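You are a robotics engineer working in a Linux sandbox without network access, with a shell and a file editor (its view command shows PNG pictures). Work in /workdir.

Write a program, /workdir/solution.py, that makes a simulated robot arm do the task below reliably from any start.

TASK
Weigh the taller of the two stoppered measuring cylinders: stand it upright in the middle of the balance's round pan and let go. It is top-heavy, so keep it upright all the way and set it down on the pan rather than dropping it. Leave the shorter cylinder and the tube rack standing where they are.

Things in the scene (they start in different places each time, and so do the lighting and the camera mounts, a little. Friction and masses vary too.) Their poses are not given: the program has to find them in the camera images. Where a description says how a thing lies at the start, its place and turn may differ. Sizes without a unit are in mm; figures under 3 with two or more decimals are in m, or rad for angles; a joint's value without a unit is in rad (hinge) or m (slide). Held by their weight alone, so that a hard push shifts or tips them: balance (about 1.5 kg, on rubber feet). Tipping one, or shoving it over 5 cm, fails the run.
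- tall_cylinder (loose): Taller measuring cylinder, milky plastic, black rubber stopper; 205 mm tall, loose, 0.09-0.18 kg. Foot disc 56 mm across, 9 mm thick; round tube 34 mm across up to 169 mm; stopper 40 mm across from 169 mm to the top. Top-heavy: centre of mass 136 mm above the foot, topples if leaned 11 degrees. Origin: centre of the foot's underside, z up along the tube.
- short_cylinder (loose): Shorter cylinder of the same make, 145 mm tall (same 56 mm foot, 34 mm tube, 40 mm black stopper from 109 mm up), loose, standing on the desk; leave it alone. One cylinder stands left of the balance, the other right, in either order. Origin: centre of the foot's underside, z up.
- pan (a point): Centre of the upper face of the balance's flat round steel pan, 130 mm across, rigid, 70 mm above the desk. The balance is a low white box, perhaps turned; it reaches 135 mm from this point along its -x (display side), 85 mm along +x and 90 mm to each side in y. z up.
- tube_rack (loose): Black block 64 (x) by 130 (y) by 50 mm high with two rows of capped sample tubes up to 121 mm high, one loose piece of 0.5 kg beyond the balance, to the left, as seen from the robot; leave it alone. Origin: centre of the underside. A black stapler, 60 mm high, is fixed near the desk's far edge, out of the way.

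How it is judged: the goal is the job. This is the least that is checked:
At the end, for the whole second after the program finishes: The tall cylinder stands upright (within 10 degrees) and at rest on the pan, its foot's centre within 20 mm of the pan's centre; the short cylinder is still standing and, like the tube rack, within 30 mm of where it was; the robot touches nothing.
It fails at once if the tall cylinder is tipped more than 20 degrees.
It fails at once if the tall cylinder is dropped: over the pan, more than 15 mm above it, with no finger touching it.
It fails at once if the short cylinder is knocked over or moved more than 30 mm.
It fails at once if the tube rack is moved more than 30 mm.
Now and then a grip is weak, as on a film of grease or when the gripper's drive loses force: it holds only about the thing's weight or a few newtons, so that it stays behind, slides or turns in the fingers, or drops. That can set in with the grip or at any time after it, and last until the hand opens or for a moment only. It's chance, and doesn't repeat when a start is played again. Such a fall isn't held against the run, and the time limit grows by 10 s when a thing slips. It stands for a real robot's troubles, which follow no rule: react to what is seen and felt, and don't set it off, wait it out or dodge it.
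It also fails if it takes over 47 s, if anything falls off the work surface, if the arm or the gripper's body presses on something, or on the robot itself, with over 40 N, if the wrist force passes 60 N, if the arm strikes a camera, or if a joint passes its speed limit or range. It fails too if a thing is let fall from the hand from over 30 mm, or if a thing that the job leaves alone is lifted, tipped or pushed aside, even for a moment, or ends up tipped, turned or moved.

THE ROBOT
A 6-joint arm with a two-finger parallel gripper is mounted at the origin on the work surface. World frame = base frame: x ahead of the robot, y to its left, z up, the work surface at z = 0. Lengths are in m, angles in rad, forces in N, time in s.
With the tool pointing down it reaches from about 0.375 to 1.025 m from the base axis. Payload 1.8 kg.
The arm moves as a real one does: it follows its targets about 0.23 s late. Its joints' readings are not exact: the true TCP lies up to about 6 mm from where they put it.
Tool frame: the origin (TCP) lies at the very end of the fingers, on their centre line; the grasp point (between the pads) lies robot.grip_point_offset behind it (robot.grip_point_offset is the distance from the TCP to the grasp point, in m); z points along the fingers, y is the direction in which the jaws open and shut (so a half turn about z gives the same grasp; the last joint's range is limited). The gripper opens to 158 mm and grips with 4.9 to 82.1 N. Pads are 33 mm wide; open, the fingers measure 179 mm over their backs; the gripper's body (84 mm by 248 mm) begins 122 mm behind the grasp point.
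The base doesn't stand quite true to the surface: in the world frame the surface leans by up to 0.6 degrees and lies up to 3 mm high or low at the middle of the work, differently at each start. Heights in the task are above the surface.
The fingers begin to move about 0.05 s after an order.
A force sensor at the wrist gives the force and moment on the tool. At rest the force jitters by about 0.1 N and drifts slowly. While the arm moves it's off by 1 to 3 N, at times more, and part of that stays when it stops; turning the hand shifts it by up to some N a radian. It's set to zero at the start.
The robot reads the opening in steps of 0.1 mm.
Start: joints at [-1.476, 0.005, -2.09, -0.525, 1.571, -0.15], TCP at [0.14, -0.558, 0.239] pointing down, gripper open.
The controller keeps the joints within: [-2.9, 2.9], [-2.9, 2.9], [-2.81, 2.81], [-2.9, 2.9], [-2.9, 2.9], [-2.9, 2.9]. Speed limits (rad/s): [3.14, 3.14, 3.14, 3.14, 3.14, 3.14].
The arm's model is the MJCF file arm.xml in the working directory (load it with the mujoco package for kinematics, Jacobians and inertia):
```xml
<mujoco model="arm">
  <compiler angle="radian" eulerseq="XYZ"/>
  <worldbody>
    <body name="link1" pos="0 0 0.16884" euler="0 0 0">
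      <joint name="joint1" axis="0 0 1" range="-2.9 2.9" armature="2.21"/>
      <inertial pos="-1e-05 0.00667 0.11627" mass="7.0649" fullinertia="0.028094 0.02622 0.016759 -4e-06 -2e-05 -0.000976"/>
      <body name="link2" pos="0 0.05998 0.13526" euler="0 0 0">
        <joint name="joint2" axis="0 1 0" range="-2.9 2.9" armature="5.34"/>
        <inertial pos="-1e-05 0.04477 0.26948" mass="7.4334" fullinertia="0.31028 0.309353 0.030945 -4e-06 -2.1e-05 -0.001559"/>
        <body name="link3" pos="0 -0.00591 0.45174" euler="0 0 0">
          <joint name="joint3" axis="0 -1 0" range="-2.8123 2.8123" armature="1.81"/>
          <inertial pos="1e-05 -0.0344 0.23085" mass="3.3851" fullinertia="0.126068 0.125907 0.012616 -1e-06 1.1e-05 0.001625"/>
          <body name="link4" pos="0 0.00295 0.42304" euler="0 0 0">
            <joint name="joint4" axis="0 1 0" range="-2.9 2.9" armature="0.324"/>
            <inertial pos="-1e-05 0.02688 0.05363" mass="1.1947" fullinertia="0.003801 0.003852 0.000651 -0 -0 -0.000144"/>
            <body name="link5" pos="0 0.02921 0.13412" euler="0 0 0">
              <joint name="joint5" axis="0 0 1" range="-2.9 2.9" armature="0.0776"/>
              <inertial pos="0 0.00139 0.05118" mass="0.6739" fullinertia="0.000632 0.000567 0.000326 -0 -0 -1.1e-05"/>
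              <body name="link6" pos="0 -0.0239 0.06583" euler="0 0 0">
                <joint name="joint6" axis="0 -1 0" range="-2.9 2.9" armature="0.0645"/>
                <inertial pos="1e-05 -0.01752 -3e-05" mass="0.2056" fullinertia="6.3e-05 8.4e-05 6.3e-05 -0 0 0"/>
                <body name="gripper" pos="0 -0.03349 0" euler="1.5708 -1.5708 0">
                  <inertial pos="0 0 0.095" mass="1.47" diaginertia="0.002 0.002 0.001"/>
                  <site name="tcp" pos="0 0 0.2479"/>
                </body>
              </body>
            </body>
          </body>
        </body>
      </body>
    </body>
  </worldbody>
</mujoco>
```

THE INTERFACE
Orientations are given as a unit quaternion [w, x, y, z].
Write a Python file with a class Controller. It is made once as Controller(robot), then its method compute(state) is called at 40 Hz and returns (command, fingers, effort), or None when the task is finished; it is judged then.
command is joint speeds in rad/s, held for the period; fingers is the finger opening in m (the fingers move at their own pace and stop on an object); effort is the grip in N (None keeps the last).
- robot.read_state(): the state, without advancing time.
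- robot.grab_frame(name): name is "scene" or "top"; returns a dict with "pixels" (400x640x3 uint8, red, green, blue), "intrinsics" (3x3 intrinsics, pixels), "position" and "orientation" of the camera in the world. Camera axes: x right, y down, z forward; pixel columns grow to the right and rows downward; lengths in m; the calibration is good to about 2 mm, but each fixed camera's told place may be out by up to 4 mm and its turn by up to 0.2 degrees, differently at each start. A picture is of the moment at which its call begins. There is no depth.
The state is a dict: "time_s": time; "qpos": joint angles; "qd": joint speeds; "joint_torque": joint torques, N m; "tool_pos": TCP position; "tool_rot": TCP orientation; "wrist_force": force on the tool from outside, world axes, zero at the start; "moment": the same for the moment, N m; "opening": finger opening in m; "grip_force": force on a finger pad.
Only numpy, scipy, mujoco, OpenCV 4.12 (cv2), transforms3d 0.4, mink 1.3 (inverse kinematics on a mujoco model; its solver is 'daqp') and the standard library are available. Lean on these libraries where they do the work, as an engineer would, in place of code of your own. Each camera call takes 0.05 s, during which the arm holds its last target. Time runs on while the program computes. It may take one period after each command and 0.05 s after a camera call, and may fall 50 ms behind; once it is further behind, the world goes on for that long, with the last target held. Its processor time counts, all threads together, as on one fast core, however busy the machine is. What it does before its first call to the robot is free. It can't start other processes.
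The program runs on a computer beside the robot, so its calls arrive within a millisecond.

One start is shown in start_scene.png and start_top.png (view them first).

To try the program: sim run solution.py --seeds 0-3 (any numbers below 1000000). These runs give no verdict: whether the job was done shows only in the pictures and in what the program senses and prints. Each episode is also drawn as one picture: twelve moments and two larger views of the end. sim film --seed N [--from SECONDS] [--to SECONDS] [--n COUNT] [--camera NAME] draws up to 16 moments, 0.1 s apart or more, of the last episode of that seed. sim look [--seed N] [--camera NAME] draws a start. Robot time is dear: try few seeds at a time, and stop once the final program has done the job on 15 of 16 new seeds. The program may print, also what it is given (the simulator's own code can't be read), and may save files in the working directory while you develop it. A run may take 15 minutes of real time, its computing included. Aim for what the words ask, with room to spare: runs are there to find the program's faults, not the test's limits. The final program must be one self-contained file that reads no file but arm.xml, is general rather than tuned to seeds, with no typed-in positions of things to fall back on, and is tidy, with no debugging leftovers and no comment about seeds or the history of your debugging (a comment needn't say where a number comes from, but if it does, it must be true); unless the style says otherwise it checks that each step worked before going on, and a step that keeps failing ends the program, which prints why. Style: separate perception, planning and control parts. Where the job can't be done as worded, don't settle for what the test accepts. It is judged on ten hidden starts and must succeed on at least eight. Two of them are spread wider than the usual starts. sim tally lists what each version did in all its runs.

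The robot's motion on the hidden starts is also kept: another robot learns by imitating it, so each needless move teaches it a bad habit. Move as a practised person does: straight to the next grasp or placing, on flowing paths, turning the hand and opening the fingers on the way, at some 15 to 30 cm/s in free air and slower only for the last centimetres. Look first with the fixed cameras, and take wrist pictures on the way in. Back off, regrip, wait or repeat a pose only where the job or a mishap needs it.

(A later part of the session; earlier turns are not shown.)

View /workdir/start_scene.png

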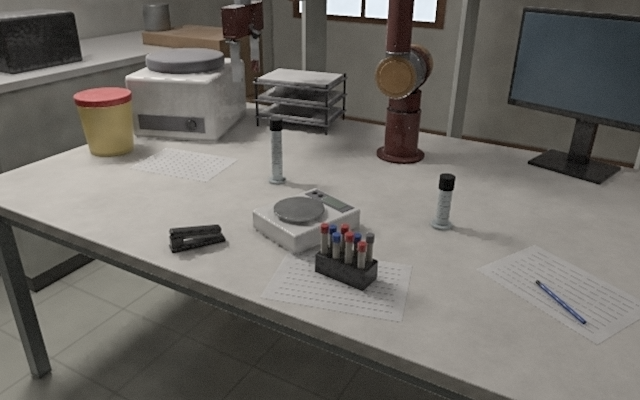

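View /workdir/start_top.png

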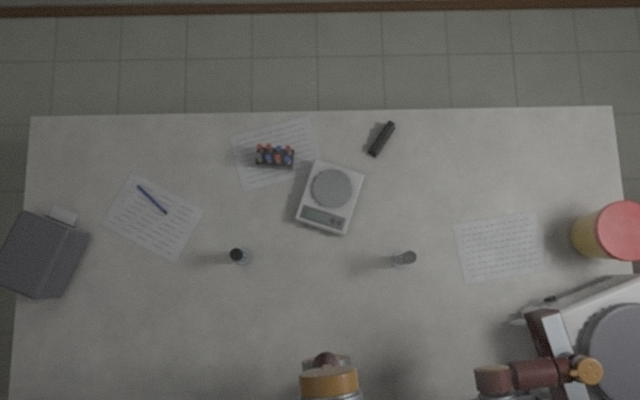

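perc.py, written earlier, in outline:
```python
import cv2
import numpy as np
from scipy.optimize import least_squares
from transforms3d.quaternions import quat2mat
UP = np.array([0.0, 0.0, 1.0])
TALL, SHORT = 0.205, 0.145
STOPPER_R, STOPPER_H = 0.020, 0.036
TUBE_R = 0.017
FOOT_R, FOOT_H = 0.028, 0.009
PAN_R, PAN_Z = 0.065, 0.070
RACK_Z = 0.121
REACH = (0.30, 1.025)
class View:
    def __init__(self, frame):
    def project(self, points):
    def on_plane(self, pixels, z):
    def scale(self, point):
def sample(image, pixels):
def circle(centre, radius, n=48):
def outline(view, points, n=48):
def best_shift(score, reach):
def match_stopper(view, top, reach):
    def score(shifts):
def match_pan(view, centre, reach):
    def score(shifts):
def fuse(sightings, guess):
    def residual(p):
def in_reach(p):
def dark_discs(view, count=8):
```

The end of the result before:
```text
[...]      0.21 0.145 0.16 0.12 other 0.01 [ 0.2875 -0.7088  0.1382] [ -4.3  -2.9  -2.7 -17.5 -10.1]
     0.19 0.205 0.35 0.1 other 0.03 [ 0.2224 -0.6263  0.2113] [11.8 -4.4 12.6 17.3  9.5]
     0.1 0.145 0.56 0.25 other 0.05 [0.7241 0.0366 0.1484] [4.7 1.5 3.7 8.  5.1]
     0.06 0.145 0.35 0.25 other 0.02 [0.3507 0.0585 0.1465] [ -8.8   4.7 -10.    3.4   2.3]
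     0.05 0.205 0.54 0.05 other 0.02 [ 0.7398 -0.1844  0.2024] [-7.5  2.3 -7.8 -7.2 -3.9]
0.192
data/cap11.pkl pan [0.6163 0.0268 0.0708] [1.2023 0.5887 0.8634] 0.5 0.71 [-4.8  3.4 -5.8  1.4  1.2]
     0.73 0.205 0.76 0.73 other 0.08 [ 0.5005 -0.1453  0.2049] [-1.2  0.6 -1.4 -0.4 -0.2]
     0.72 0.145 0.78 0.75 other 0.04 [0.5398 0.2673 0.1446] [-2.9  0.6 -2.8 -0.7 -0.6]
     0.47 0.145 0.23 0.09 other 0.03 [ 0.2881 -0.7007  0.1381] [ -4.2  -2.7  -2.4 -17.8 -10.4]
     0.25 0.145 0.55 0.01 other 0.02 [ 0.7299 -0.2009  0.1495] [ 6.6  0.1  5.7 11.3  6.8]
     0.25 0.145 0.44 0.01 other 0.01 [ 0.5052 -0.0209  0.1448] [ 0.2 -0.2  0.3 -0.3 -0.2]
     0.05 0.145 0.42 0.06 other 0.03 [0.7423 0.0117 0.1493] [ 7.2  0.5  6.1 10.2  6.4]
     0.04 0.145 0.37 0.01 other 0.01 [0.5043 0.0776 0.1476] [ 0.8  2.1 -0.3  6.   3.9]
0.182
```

```bash
cd /workdir; (cat perc.py; cat <<'E'

import mujoco, mink, pickle
from scipy.interpolate import BSpline
DT=0.025
def down(yaw):
    y=np.array([np.cos(yaw),np.sin(yaw),0]); z=-UP
    return np.stack([np.cross(y,z),y,z],1)
class Controller:
    def __init__(s,robot):
        s.r=robot; s.m=mujoco.MjModel.from_xml_path('arm.xml'); s.c=mink.Configuration(s.m)
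        s.task=mink.FrameTask('tcp','site',1.0,1.0); s.g=None; s.log=[]; s.frames=[]; s.f=0.158; s.e=20.
    def compute(s,st):
        s.st=st
        if s.g is None: s.g=s.run()
        try: v=next(s.g)
        except StopIteration:
            pickle.dump((s.log,s.frames),open('data/exp.pkl','wb')); return None
        s.log.append(dict(st,cmd=v,qt=s.c.q.copy(),p=s.p.copy()))
        return v,s.f,s.e
    def step(s,p,yaw):
        s.p,s.yaw=p,yaw
        s.task.set_target(mink.SE3.from_rotation_and_translation(mink.SO3.from_matrix(down(yaw)),p))
        v=mink.solve_ik(s.c,[s.task],DT,'daqp',damping=1e-6); s.c.integrate_inplace(v,DT); return v
    def move(s,pts,T,yaw=None):
        pts=np.array([s.p]+pts); k=min(3,len(pts)-1); y0=s.yaw; yaw=y0 if yaw is None else yaw
        sp=BSpline(np.r_[[0]*k,np.linspace(0,1,len(pts)-k+1),[1]*k],pts,k)
        for t in np.linspace(0,1,int(T/DT)+1)[1:]:
            u=t*t*(3-2*t); yield s.step(sp(u),y0+(yaw-y0)*u)
    def wait(s,T):
        for _ in range(int(T/DT)): yield s.step(s.p,s.yaw)
    def snap(s,n): s.frames.append((n,s.r.read_state(),s.r.grab_frame('scene'),s.r.grab_frame('top')))
    def run(s):
        T,S=View(s.r.grab_frame('top')),View(s.r.grab_frame('scene'))
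        g,*q=find_pan(T,S); a,qa=match_pan(T,g,3); b,qb=match_pan(S,T.on_plane(a,PAN_Z),6); pan,r=fuse([(T,a),(S,b)],g)
        o=[]
        for px,c in zip(*dark_discs(T,3)):
            g=T.on_plane(px,TALL-0.018)+0.018*UP
            a,qa=match_stopper(T,g,2); b,qb=match_stopper(S,T.on_plane(a,TALL),6); o.append((qa+qb,fuse([(T,a),(S,b)],g)[0]))
        top=max(o,key=lambda x:x[0])[1]; print(top,pan)
        st=s.r.read_state(); s.c.update(st['qpos']); s.p=st['tool_pos'].copy(); R=quat2mat(st['tool_rot']); s.yaw=np.arctan2(R[1,1],R[0,1])
        print(s.c.get_transform_frame_to_world('tcp','site').translation(),s.p)
        d=S.pos-top; yaw=np.arctan2(d[1],d[0])-np.pi/2
        print(s.yaw,yaw)
        s.f=0.08
        xy=np.r_[top[:2],0]
        yield from s.move([np.array([0.45,-0.4,0.28]),xy+0.28*UP,xy+0.26*UP,xy+0.11*UP],3.5,yaw)
        yield from s.wait(0.6); s.snap('pre')
        s.f=0.0
        yield from s.wait(1.0); s.snap('grip'); print('opening',s.st['opening'],s.st['grip_force'])
        pp=np.r_[pan[:2],0]
        yield from s.move([xy+0.21*UP,xy+0.215*UP,pp+0.215*UP,pp+0.21*UP,pp+0.19*UP],2.5)
        yield from s.wait(0.5); s.snap('above')
        f0=s.st['wrist_force'][2]
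        while s.st['wrist_force'][2]-f0<3 and s.p[2]>0.165: yield s.step(s.p-UP*0.012*DT,s.yaw)
        yield from s.wait(0.6); s.snap('down')
        s.f=0.08
        yield from s.wait(0.6)
        yield from s.move([s.p+0.12*UP],1.0)
        yield from s.wait(0.4); s.snap('end')
E
) > exp.py; sim run exp.py --seeds 1-1
```

```text
seed 1: ran (13.5 s)
  peaks (forces smoothed over 0.04 s; joint_speed as a share of its limit): {'wrist_N': 9.87, 'joint_speed': 0.3}
  printed:
    [ 0.55964849 -0.26623667  0.20360364] [0.41884419 0.14436663 0.06856418]
    [ 0.13913997 -0.54986856  0.22833529] [ 0.13913909 -0.54986878  0.22833529]
    -2.895917116459506 -0.9245460100734522
    opening 0.03465 19.360217303037643
seed 1 drawn, picture: /workdir/pics/film_13_1.png
1 run
```

View /workdir/pics/film_13_1.png

```bash
cd /workdir; cp data/exp.pkl data/exp1.pkl; python -c "import matplotlib; print(matplotlib.__version__)"; cat > vl.py <<'E'
from perc import *
import pickle,sys
np.set_printoptions(precision=3,suppress=True,linewidth=220)
log,fr=pickle.load(open('data/exp.pkl','rb'))
for i,l in enumerate(log):
    if i%8==0 or 160<i<200 and i%2==0 or 330<i<420 and i%2==0: print(i,round(l['time_s'],3),l['p'],((l['tool_pos']-l['p'])*1e3).round(1),((l['qpos']-l['qt'])*1e3).round(1),l['wrist_force'].round(1),l['moment'].round(2),round(l['opening'],4),round(l['grip_force'],1))
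ims=[];tops=[]
for n,st,s,t in fr:
    for f,L in ((s,ims),(t,tops)):
        V=View(f); c=V.project(st['tool_pos']+0.03*UP).astype(int)
        im=np.pad(f['pixels'],((100,100),(100,100),(0,0)))[c[1]+25:c[1]+175,c[0]+65:c[0]+135,::-1]
        im=cv2.resize(im,None,fx=5,fy=5,interpolation=cv2.INTER_CUBIC)
        p=(V.project(st['tool_pos'])-c+[35,75]+0.5)*5
        cv2.circle(im,tuple(p.astype(int).tolist()),3,(0,255,0),-1)
        L.append(im)
cv2.imwrite('g.png',np.vstack([np.hstack(ims),np.hstack(tops)]))
E
python vl.py
```

View /workdir/g.png

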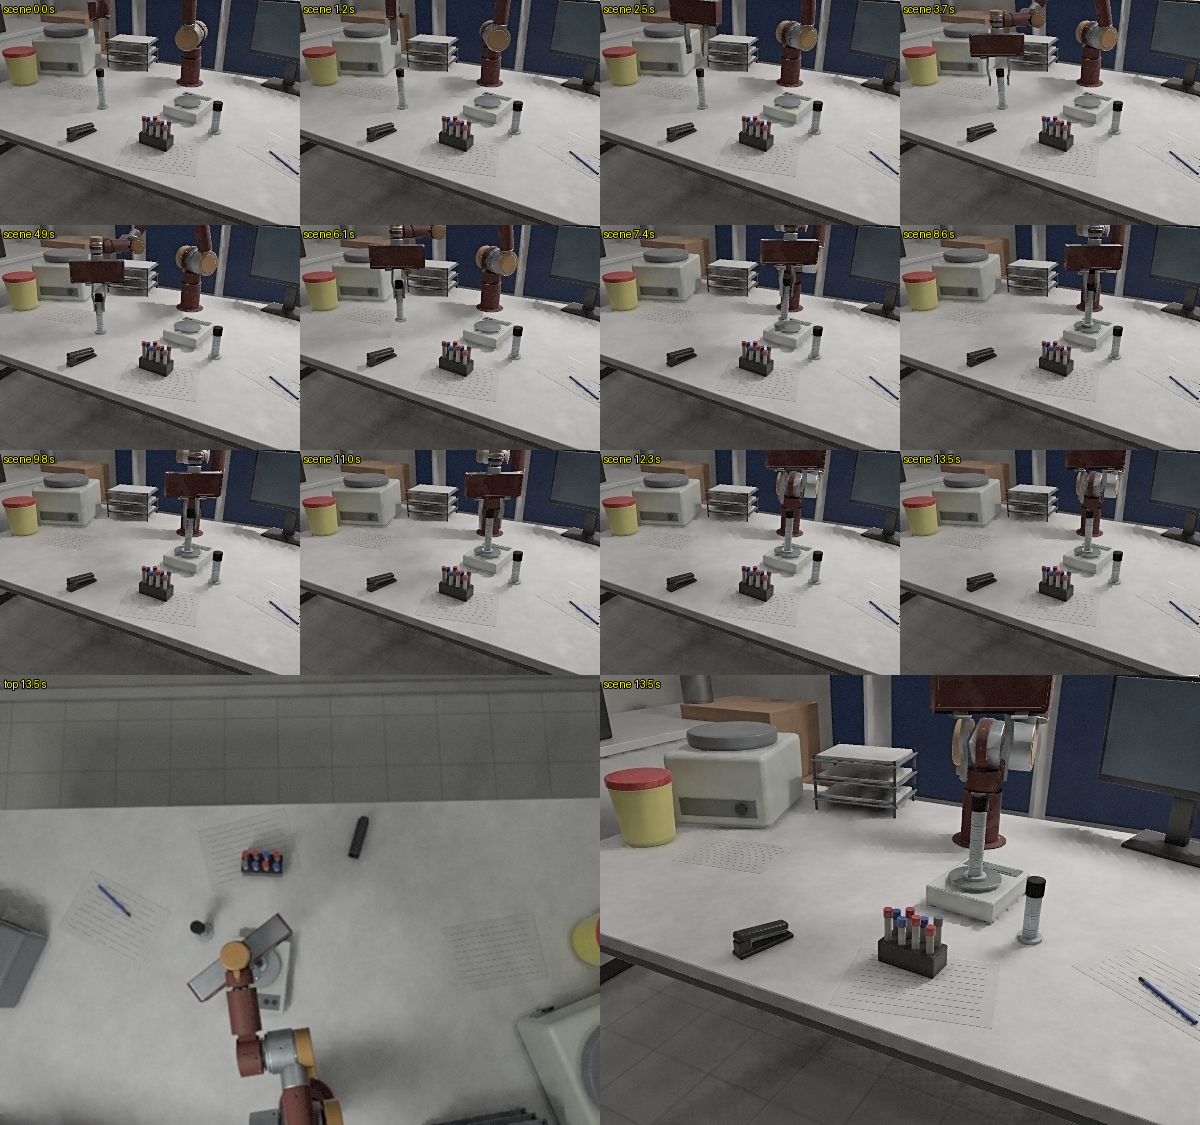

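```text
0 0.0 [ 0.139 -0.55   0.228] [-0.1 -1.1  1.3] [-0.4  9.1 23.  33.5  0.  -0.3] [0. 0. 0.] [0.01 0.01 0.  ] 0.1579 0.0
8 0.3 [ 0.161 -0.539  0.232] [-21.6 -12.8  -1.2] [-40.5  19.7  20.6   8.7  -0.9 -17.4] [-1.5  0.7 -1.8] [ 0.07  0.16 -0.  ] 0.1254 0.0
16 0.5 [ 0.21  -0.515  0.24 ] [-51.8 -32.3  -0.4] [-101.7   25.4   15.4  -24.7   -0.8  -40.4] [-1.5  1.  -0.8] [ 0.07  0.16 -0.01] 0.082 0.0
24 0.7 [ 0.276 -0.481  0.25 ] [-72.3 -48.5  -0.5] [-149.9   18.     0.1  -46.    -0.5  -53.6] [-0.4  0.1 -2.1] [0.07 0.1  0.  ] 0.0801 0.0
32 0.9 [ 0.346 -0.442  0.261] [-81.2 -52.7  -5.5] [-172.7   -3.3  -29.   -46.6   -0.2  -45.4] [-0.3  1.4 -2.1] [0.15 0.06 0.  ] 0.08 0.0
40 1.1 [ 0.41  -0.403  0.269] [-77.  -54.9  -2.9] [-167.6  -27.4  -46.   -41.5   -0.1  -14.2] [-1.1  0.8 -2. ] [0.11 0.03 0.  ] 0.08 0.0
48 1.3 [ 0.462 -0.367  0.275] [-63.3 -52.2   3.7] [-142.4  -43.5  -48.1  -33.7    0.2   32.7] [0.3 1.2 0.5] [0.13 0.01 0.01] 0.08 0.0
56 1.5 [ 0.499 -0.336  0.277] [-46.  -45.3   7.5] [-109.5  -41.9  -37.5  -24.1    0.3   83.2] [ 1.1  1.5 -1.4] [ 0.16 -0.02  0.02] 0.08 0.0
64 1.7 [ 0.522 -0.312  0.276] [-29.3 -36.7  11. ] [-78.4 -33.8 -20.9 -15.1   0.3 124.6] [ 0.3  1.5 -1.5] [ 0.14 -0.    0.02] 0.08 0.0
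72 1.9 [ 0.537 -0.294  0.274] [-17.3 -28.   13.3] [-54.2 -27.4  -8.3  -8.1   0.3 153.8] [ 1.6  2.8 -0.2] [0.15 0.   0.03] 0.08 0.0
80 2.1 [ 0.547 -0.281  0.269] [-11.  -19.6  15.4] [-36.7 -26.3   0.3   4.2   0.2 171. ] [ 1.  3. -1.] [0.16 0.02 0.04] 0.08 0.0
88 2.3 [ 0.554 -0.274  0.258] [ -6.5 -12.8  20.8] [-23.3 -29.9  12.7  24.1   0.2 178.7] [ 1.6  3.6 -1.2] [0.15 0.03 0.04] 0.08 0.0
96 2.5 [ 0.557 -0.269  0.24 ] [  0.4 -10.2  34. ] [-13.4 -38.4  34.   45.6   0.1 177.5] [ 1.2  3.6 -0.2] [0.11 0.02 0.05] 0.08 0.0
104 2.7 [ 0.559 -0.267  0.214] [ 3.3 -7.  42.9] [ -6.6 -50.2  46.3  70.6   0.1 167.7] [ 0.4  3.2 -0.2] [0.16 0.04 0.05] 0.08 0.0
112 2.9 [ 0.559 -0.266  0.183] [ 5.5 -5.5 49.7] [ -2.6 -63.4  52.3  89.7   0.1 149.8] [-0.2  4.3 -1.1] [0.15 0.04 0.07] 0.08 0.0
120 3.1 [ 0.56  -0.266  0.151] [ 6.9 -5.  51.3] [ -0.6 -72.   49.7  96.2   0.1 124.4] [-0.1  3.9 -1.3] [0.15 0.05 0.06] 0.08 0.0
128 3.3 [ 0.56  -0.266  0.125] [ 7.6 -4.9 45.9] [  0.2 -68.8  40.1  84.1   0.   92.4] [-0.4  4.4 -1.8] [0.15 0.05 0.05] 0.08 0.0
136 3.5 [ 0.56  -0.266  0.111] [ 7.9 -5.  33. ] [  0.3 -49.   27.   52.1   0.   54.3] [-0.5  4.6 -2.1] [0.15 0.06 0.06] 0.08 0.0
144 3.7 [ 0.56  -0.266  0.11 ] [ 8.  -5.  16.7] [  0.3 -18.8  15.1  11.3   0.   16.3] [-0.4  4.1 -2.6] [0.15 0.07 0.06] 0.08 0.0
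152 3.9 [ 0.56  -0.266  0.11 ] [ 8.4 -5.3 11.7] [ 0.4 -8.5 11.9 -3.2  0.1  3.6] [-0.7  4.5 -1.1] [0.15 0.04 0.07] 0.08 0.0
160 4.1 [ 0.56  -0.266  0.11 ] [ 8.3 -5.2 10.4] [ 0.4 -6.3 10.9 -6.1  0.1  0.8] [-0.6  4.6 -1.6] [0.14 0.05 0.06] 0.08 0.0
162 4.15 [ 0.56  -0.266  0.11 ] [ 8.3 -5.2 10.3] [ 0.4 -6.1 10.8 -6.3  0.   0.5] [-0.2  4.4 -1.3] [0.15 0.06 0.07] 0.08 0.0
164 4.3 [ 0.56  -0.266  0.11 ] [ 8.2 -5.1 10. ] [ 0.4 -5.6 10.6 -6.7  0.   0.2] [-0.7  4.6 -1.3] [0.14 0.04 0.07] 0.08 0.0
166 4.35 [ 0.56  -0.266  0.11 ] [ 8.1 -5.1  9.9] [ 0.4 -5.6 10.5 -6.7  0.   0.1] [-0.8  4.7 -1. ] [0.15 0.07 0.07] 0.0779 0.0
168 4.4 [ 0.56  -0.266  0.11 ] [ 8.1 -5.1  9.8] [ 0.4 -5.5 10.5 -6.7  0.   0.1] [-0.7  4.4 -1.2] [0.16 0.07 0.07] 0.0679 0.0
170 4.45 [ 0.56  -0.266  0.11 ] [ 8.1 -5.1  9.8] [ 0.4 -5.4 10.5 -6.7  0.   0.1] [-0.8  4.4 -1.3] [0.16 0.07 0.06] 0.0546 0.0
172 4.5 [ 0.56  -0.266  0.11 ] [ 8.  -4.9  9.7] [ 0.5 -5.4 10.2 -6.8  0.1  0.1] [-0.5  4.7 -0.5] [0.18 0.08 0.06] 0.0403 0.1
174 4.55 [ 0.56  -0.266  0.11 ] [ 8.2 -5.   9.9] [ 0.3 -5.5 10.5 -6.8  0.5  0.1] [ 0.3  4.7 -1.8] [ 0.19 -0.03  0.07] 0.0348 19.5
176 4.6 [ 0.56  -0.266  0.11 ] [ 8.1 -5.2  9.8] [ 0.3 -5.4 10.4 -7.  -0.1  0. ] [-0.1  4.3 -0.2] [0.12 0.05 0.06] 0.0347 19.3
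178 4.65 [ 0.56  -0.266  0.11 ] [ 8.1 -5.1  9.8] [ 0.3 -5.4 10.4 -6.9 -0.2  0. ] [-0.4  3.9 -0.6] [0.1  0.05 0.06] 0.0347 19.3
180 4.7 [ 0.56  -0.266  0.11 ] [ 8.1 -5.1  9.8] [ 0.4 -5.4 10.5 -6.8 -0.2  0. ] [-0.6  4.1 -1.2] [0.11 0.06 0.06] 0.0347 19.4
182 4.75 [ 0.56  -0.266  0.11 ] [ 8.1 -5.1  9.8] [ 0.3 -5.4 10.5 -6.8 -0.1  0.1] [-0.4  4.5 -0.9] [0.12 0.08 0.06] 0.0347 19.4
184 4.8 [ 0.56  -0.266  0.11 ] [ 8.1 -5.1  9.8] [ 0.3 -5.4 10.5 -6.9 -0.2  0. ] [-0.3  4.5 -0.8] [0.1  0.06 0.08] 0.0347 19.4
186 4.85 [ 0.56  -0.266  0.11 ] [ 8.1 -5.1  9.8] [ 0.4 -5.4 10.5 -6.8 -0.2  0. ] [-0.2  4.3 -1. ] [0.1  0.06 0.06] 0.0347 19.4
188 4.9 [ 0.56  -0.266  0.11 ] [ 8.1 -5.1  9.8] [ 0.3 -5.4 10.5 -6.8 -0.1  0.1] [-0.5  4.2 -0.7] [0.13 0.07 0.07] 0.0347 19.4
190 4.95 [ 0.56  -0.266  0.11 ] [ 8.1 -5.1  9.8] [ 0.3 -5.4 10.5 -6.8 -0.2  0. ] [-0.3  4.1 -0.8] [0.11 0.07 0.07] 0.0347 19.4
192 5.0 [ 0.56  -0.266  0.11 ] [ 8.1 -5.1  9.8] [ 0.3 -5.4 10.5 -6.8 -0.2  0. ] [-0.5  4.  -0.8] [0.11 0.06 0.06] 0.0347 19.4
194 5.05 [ 0.56  -0.266  0.11 ] [ 8.1 -5.1  9.8] [ 0.3 -5.4 10.5 -6.8 -0.1  0. ] [-0.5  4.2 -0.8] [0.12 0.06 0.06] 0.0347 19.4
196 5.1 [ 0.56  -0.266  0.11 ] [ 8.1 -5.1  9.8] [ 0.3 -5.4 10.5 -6.8 -0.1  0. ] [-0.4  4.5 -1.2] [0.11 0.06 0.07] 0.0347 19.4
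198 5.15 [ 0.56  -0.266  0.11 ] [ 8.1 -5.1  9.8] [ 0.3 -5.4 10.5 -6.8 -0.1  0. ] [-0.4  4.2 -0.6] [0.11 0.07 0.06] 0.0347 19.4
200 5.2 [ 0.56  -0.266  0.11 ] [ 8.1 -5.1  9.8] [ 0.3 -5.4 10.5 -6.8 -0.1  0.1] [-0.4  4.3 -1. ] [0.09 0.06 0.06] 0.0347 19.4
208 5.5 [ 0.56  -0.266  0.119] [ 8.1 -5.1  0.8] [  0.3  12.1   4.1 -30.8  -0.1   0. ] [-0.3  4.1 -0.8] [0.11 0.07 0.06] 0.0347 19.4
216 5.7 [ 0.56  -0.266  0.151] [  4.1  -2.8 -29.3] [ -0.1  60.2 -22.4 -93.9  -0.1  -0.2] [-1.7  4.5 -5.2] [0.21 0.19 0.05] 0.0347 19.4
224 5.9 [ 0.558 -0.263  0.186] [  7.8  -7.5 -33.7] [  -3.3   70.1  -27.2 -117.1    0.2   -3.7] [-0.5  4.7 -2.3] [ 0.12 -0.01  0.06] 0.0347 19.4
232 6.1 [ 0.553 -0.248  0.208] [ 11.3 -20.5 -22.4] [-18.2  65.3  -0.5 -86.7  -0.1 -20. ] [-0.5  4.3 -1.9] [0.11 0.04 0.07] 0.0347 19.4
240 6.3 [ 0.538 -0.204  0.214] [ 22.3 -51.   -3. ] [-54.5  82.1  68.9 -35.8  -0.4 -54.1] [-0.1  3.5 -3.9] [0.08 0.11 0.05] 0.0347 19.4
248 6.5 [ 0.508 -0.115  0.215] [  41.8 -100.3    9.5] [-129.9  133.6  140.9  -21.3   -0.9 -128.5] [ 0.2  1.8 -3.1] [-0.06  0.03  0.06] 0.0347 19.4
256 6.7 [ 0.471 -0.006  0.215] [  54.5 -128.7   13. ] [-213.   146.5  141.1  -33.8   -0.5 -211.2] [-1.9  0.4 -1.4] [0.01 0.02 0.07] 0.0347 19.4
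264 6.9 [0.44  0.082 0.214] [  52.4 -112.7   15.1] [-228.4   85.3   85.8  -29.5    0.5 -228.2] [-0.3  4.7 -3.1] [0.2  0.09 0.07] 0.0347 19.4
272 7.1 [0.425 0.126 0.211] [ 36.6 -66.3  16.5] [-150.9   19.4   40.7  -10.     1.2 -153.4] [-1.6  6.6 -1.9] [0.34 0.14 0.06] 0.0347 19.4
280 7.3 [0.42  0.141 0.206] [ 21.3 -28.1  19. ] [-68.7 -11.9  27.9   9.8   1.  -72.4] [-1.   4.6 -2.8] [0.27 0.13 0.06] 0.0347 19.4
288 7.5 [0.419 0.144 0.198] [11.4 -8.4 20.9] [-22.7 -26.5  26.5  27.3   0.6 -24.9] [-1.2  4.7 -1.8] [0.18 0.18 0.07] 0.0347 19.4
296 7.7 [0.419 0.144 0.192] [ 9.1 -1.3 19.3] [ -6.  -24.6  24.   23.4   0.3  -6.3] [-0.6  4.2 -2.4] [0.15 0.1  0.07] 0.0347 19.4
304 7.9 [0.419 0.144 0.19 ] [ 8.4  0.4 13.3] [ -1.7 -12.9  16.2   6.7   0.1  -1.4] [-0.4  4.3 -2.5] [0.12 0.06 0.05] 0.0347 19.4
312 8.1 [0.419 0.144 0.19 ] [ 8.3  0.9 10.2] [-0.5 -6.8 11.8 -3.7  0.1 -0.3] [-0.5  4.3 -2. ] [0.12 0.07 0.06] 0.0347 19.4
320 8.3 [0.419 0.144 0.19 ] [8.4 1.1 9.7] [-0.1 -5.7 10.8 -6.2  0.1 -0.1] [-0.4  4.3 -2. ] [0.12 0.06 0.05] 0.0347 19.4
328 8.6 [0.419 0.144 0.188] [ 8.3  1.2 11.3] [ 0.1 -8.9 13.2 -0.8  0.1 -0. ] [-0.6  4.6 -2.2] [0.11 0.06 0.06] 0.0347 19.4
332 8.7 [0.419 0.144 0.187] [ 8.4  1.2 11.9] [  0.1 -10.2  14.2   1.5   0.1  -0. ] [-0.5  4.3 -2.2] [0.1  0.06 0.06] 0.0347 19.4
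334 8.75 [0.419 0.144 0.186] [ 8.3  1.2 12. ] [  0.1 -10.6  14.4   2.2   0.1  -0. ] [-0.2  4.4 -2.1] [0.12 0.07 0.06] 0.0347 19.4
336 8.8 [0.419 0.144 0.186] [ 8.3  1.2 12.1] [  0.1 -10.8  14.5   2.8   0.1  -0. ] [-0.5  4.4 -2.5] [0.12 0.08 0.07] 0.0347 19.4
338 8.85 [0.419 0.144 0.185] [ 8.3  1.2 12.1] [  0.1 -10.9  14.6   3.1   0.1  -0. ] [-0.3  4.3 -2.2] [0.12 0.06 0.06] 0.0347 19.4
340 8.9 [0.419 0.144 0.185] [ 8.3  1.2 12.2] [  0.1 -11.   14.7   3.3   0.1  -0. ] [-0.5  4.3 -2.1] [0.12 0.07 0.07] 0.0347 19.4
342 8.95 [0.419 0.144 0.184] [ 8.3  1.2 12.2] [  0.1 -11.1  14.7   3.4   0.1  -0. ] [-0.5  4.4 -2.5] [0.11 0.07 0.06] 0.0347 19.4
344 9.0 [0.419 0.144 0.183] [ 8.3  1.2 12.2] [  0.1 -11.2  14.8   3.5   0.1  -0. ] [-0.4  4.2 -2.3] [0.11 0.07 0.06] 0.0347 19.4
346 9.05 [0.419 0.144 0.183] [ 8.3  1.2 12.2] [  0.1 -11.2  14.8   3.6   0.1  -0. ] [-0.1  4.3 -2.5] [0.11 0.06 0.06] 0.0347 19.4
348 9.1 [0.419 0.144 0.182] [ 8.3  1.2 12.2] [  0.1 -11.3  14.8   3.7   0.1  -0. ] [-0.5  4.1 -2.4] [0.11 0.06 0.06] 0.0347 19.4
350 9.15 [0.419 0.144 0.182] [ 8.3  1.2 12.2] [  0.1 -11.3  14.8   3.7   0.1  -0. ] [-0.1  4.2 -2. ] [0.11 0.06 0.06] 0.0347 19.4
352 9.2 [0.419 0.144 0.181] [ 8.4  1.2 12.3] [  0.1 -11.4  14.8   3.7   0.1  -0. ] [-0.2  4.4 -2. ] [0.11 0.07 0.06] 0.0347 19.4
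354 9.25 [0.419 0.144 0.18 ] [ 8.4  1.2 12.3] [  0.1 -11.4  14.8   3.8   0.1  -0. ] [-0.   4.6 -2.2] [0.12 0.07 0.07] 0.0347 19.4
356 9.3 [0.419 0.144 0.18 ] [ 8.4  1.2 12.3] [  0.1 -11.4  14.8   3.8   0.1  -0. ] [-0.3  4.7 -2.2] [0.11 0.07 0.07] 0.0347 19.4
358 9.35 [0.419 0.144 0.179] [ 8.4  1.2 12.3] [  0.1 -11.5  14.8   3.8   0.1  -0. ] [-0.5  4.2 -2.2] [0.12 0.07 0.06] 0.0347 19.4
360 9.4 [0.419 0.144 0.179] [ 8.6  1.3 12.4] [  0.1 -11.5  14.9   3.4   0.2  -0. ] [-0.8  4.5 -0.3] [0.11 0.22 0.07] 0.0347 19.4
362 9.45 [0.419 0.144 0.178] [ 9.1  1.4 12.7] [  0.1 -11.2  15.2   2.    0.2  -0. ] [-1.2  4.3  1.3] [0.09 0.39 0.06] 0.0347 19.3
364 9.5 [0.419 0.144 0.178] [ 9.6  1.5 12.6] [  0.1 -10.2  14.9  -0.6   0.4  -0. ] [-1.5  4.3  3.2] [0.1  0.65 0.07] 0.0347 19.4
366 9.55 [0.419 0.144 0.178] [10.   1.6 12.5] [ 0.2 -9.3 14.6 -3.   0.5 -0.1] [-1.8  4.5  5.7] [0.09 0.87 0.07] 0.0348 19.4
368 9.6 [0.419 0.144 0.178] [10.4  1.7 12.5] [ 0.2 -8.5 14.4 -4.9  0.6 -0.1] [-2.3  4.3  7.7] [0.09 1.03 0.07] 0.0348 19.4
370 9.65 [0.419 0.144 0.178] [10.7  1.8 12.5] [ 0.2 -7.9 14.2 -6.5  0.9 -0. ] [-1.9  4.2  7.7] [0.16 0.94 0.07] 0.0348 19.4
372 9.7 [0.419 0.144 0.178] [10.9  1.9 12.4] [ 0.2 -7.5 14.1 -7.5  1.  -0.1] [-2.5  4.3  9. ] [0.16 1.15 0.09] 0.0348 19.4
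374 9.75 [0.419 0.144 0.178] [11.   2.  12.4] [ 0.2 -7.3 14.  -8.2  1.2 -0. ] [-2.3  4.6  9.1] [0.2  1.06 0.08] 0.0348 19.4
376 9.8 [0.419 0.144 0.178] [11.1  2.  12.4] [ 0.2 -7.1 13.9 -8.7  1.2 -0.1] [-2.9  4.3  9.5] [0.19 1.16 0.08] 0.0348 19.4
378 9.85 [0.419 0.144 0.178] [11.1  2.  12.4] [ 0.2 -7.  13.9 -9.   1.2 -0.1] [-3.1  4.4  9.6] [0.18 1.21 0.09] 0.0348 19.4
380 9.9 [0.419 0.144 0.178] [11.2  2.  12.4] [ 0.2 -6.9 13.8 -9.1  1.2 -0.1] [-3.   4.2  9.6] [0.18 1.24 0.09] 0.0349 19.4
382 9.95 [0.419 0.144 0.178] [11.2  2.  12.4] [ 0.2 -6.9 13.8 -9.3  1.2 -0.2] [-3.2  4.3  9.6] [0.18 1.26 0.1 ] 0.0349 19.4
384 10.0 [0.419 0.144 0.178] [11.2  2.  12.4] [ 0.2 -6.9 13.8 -9.3  1.2 -0.2] [-3.1  4.3  9.6] [0.17 1.28 0.11] 0.0349 19.4
386 10.15 [0.419 0.144 0.178] [11.2  2.  12.4] [ 0.2 -6.8 13.8 -9.5  1.2 -0.1] [-3.   4.3  9.7] [0.18 1.29 0.1 ] 0.0349 19.4
388 10.2 [0.419 0.144 0.178] [11.1  1.6 12.1] [ 0.3 -6.6 13.5 -9.7 -0.2 -0. ] [1.  4.4 2. ] [ 0.08 -0.1   0.08] 0.037 0.0
390 10.25 [0.419 0.144 0.178] [9.2 1.1 9.9] [-0.1 -5.4 10.9 -8.1 -0.2 -0. ] [-0.4  3.8 -1.9] [0.06 0.1  0.07] 0.047 0.0
392 10.3 [0.419 0.144 0.178] [8.  1.4 8.7] [ 0.2 -5.   9.1 -8.   0.5 -0. ] [-0.8  4.7 -2.4] [0.18 0.17 0.07] 0.0602 0.0
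394 10.35 [0.419 0.144 0.178] [8.5 1.2 9. ] [ 0.  -5.   9.5 -8.6  0.1 -0. ] [-0.3  4.  -0.8] [0.1  0.06 0.07] 0.0725 0.0
396 10.4 [0.419 0.144 0.178] [8.7 1.2 9.3] [ 0.  -5.   9.8 -8.8  0.  -0. ] [ 0.2  4.4 -0.7] [0.1  0.02 0.07] 0.0774 0.0
398 10.45 [0.419 0.144 0.178] [8.3 1.3 8.9] [ 0.2 -5.   9.3 -8.4  0.2 -0. ] [-0.4  4.8 -0.9] [0.14 0.08 0.06] 0.0791 0.0
400 10.5 [0.419 0.144 0.178] [8.3 1.1 8.8] [ 0.  -4.8  9.3 -8.4 -0.1 -0. ] [-0.2  4.3 -1.4] [0.09 0.07 0.05] 0.0796 0.0
402 10.55 [0.419 0.144 0.178] [8.6 1.2 9.2] [ 0.1 -5.   9.6 -8.7  0.1 -0. ] [-0.   4.4 -1. ] [0.11 0.05 0.05] 0.0799 0.0
404 10.6 [0.419 0.144 0.178] [8.5 1.3 9.1] [ 0.1 -5.   9.6 -8.6  0.2 -0. ] [ 0.2  4.5 -1.1] [0.12 0.06 0.07] 0.08 0.0
406 10.65 [0.419 0.144 0.178] [8.3 1.1 8.8] [ 0.  -4.9  9.3 -8.4 -0.  -0. ] [-0.4  4.2 -1.5] [0.08 0.07 0.06] 0.08 0.0
408 10.7 [0.419 0.144 0.179] [8.4 1.3 8.7] [ 0.2 -4.5  9.1 -9.3  0.2 -0. ] [-0.4  4.4 -1.1] [0.13 0.08 0.06] 0.08 0.0
410 10.75 [0.419 0.144 0.18 ] [8.6 1.2 7.2] [  0.1  -0.9   6.8 -15.7   0.   -0. ] [ 0.   4.4 -0.9] [0.1  0.05 0.06] 0.08 0.0
412 10.8 [0.419 0.144 0.183] [8.4 1.2 3.8] [  0.1   6.    1.7 -27.2   0.1  -0. ] [-0.4  4.3 -1.2] [0.12 0.05 0.06] 0.08 0.0
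414 10.85 [0.419 0.144 0.188] [ 8.3  1.2 -0.9] [  0.1  15.5  -5.4 -43.5   0.1  -0. ] [-0.4  4.6 -1.4] [0.12 0.08 0.06] 0.08 0.0
416 10.9 [0.419 0.144 0.194] [ 8.1  1.1 -6.6] [  0.   26.8 -13.8 -62.1   0.   -0. ] [ 0.5  4.5 -0.2] [ 0.11 -0.02  0.06] 0.08 0.0
418 10.95 [0.419 0.144 0.201] [  6.1   0.8 -14.2] [ -0.1  38.4 -24.3 -78.3   0.1  -0. ] [ 0.4  4.9 -1.2] [0.12 0.01 0.06] 0.08 0.0
424 11.1 [0.419 0.144 0.225] [  5.4   0.7 -27.9] [  -0.    57.3  -47.7 -118.5   -0.1   -0. ] [-0.5  3.9 -1.2] [0.09 0.03 0.06] 0.08 0.0
432 11.3 [0.419 0.144 0.26 ] [  6.4   1.  -35. ] [   0.1   56.6  -66.1 -139.4    0.1   -0. ] [-0.8  5.2 -1.6] [0.12 0.07 0.06] 0.08 0.0
440 11.5 [0.419 0.144 0.289] [  6.7   1.  -29.3] [   0.1   37.6  -61.5 -118.     0.1   -0. ] [-0.5  4.1 -1.4] [0.11 0.05 0.07] 0.08 0.0
448 11.7 [0.419 0.144 0.298] [ 6.6  1.  -9.9] [  0.1  13.1 -27.3 -61.    0.1  -0. ] [-0.8  4.2 -1.3] [0.12 0.07 0.07] 0.08 0.0
456 11.9 [0.419 0.144 0.298] [6.1 0.9 4.6] [  0.1  -0.7   0.4 -19.9   0.1  -0. ] [-0.5  4.6 -0.3] [0.11 0.06 0.06] 0.08 0.0
Traceback (most recent call last):
  File "<string>", line 1, in <module>
    import matplotlib; print(matplotlib.__version__)
    ^^^^^^^^^^^^^^^^^
ModuleNotFoundError: No module named 'matplotlib'
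```

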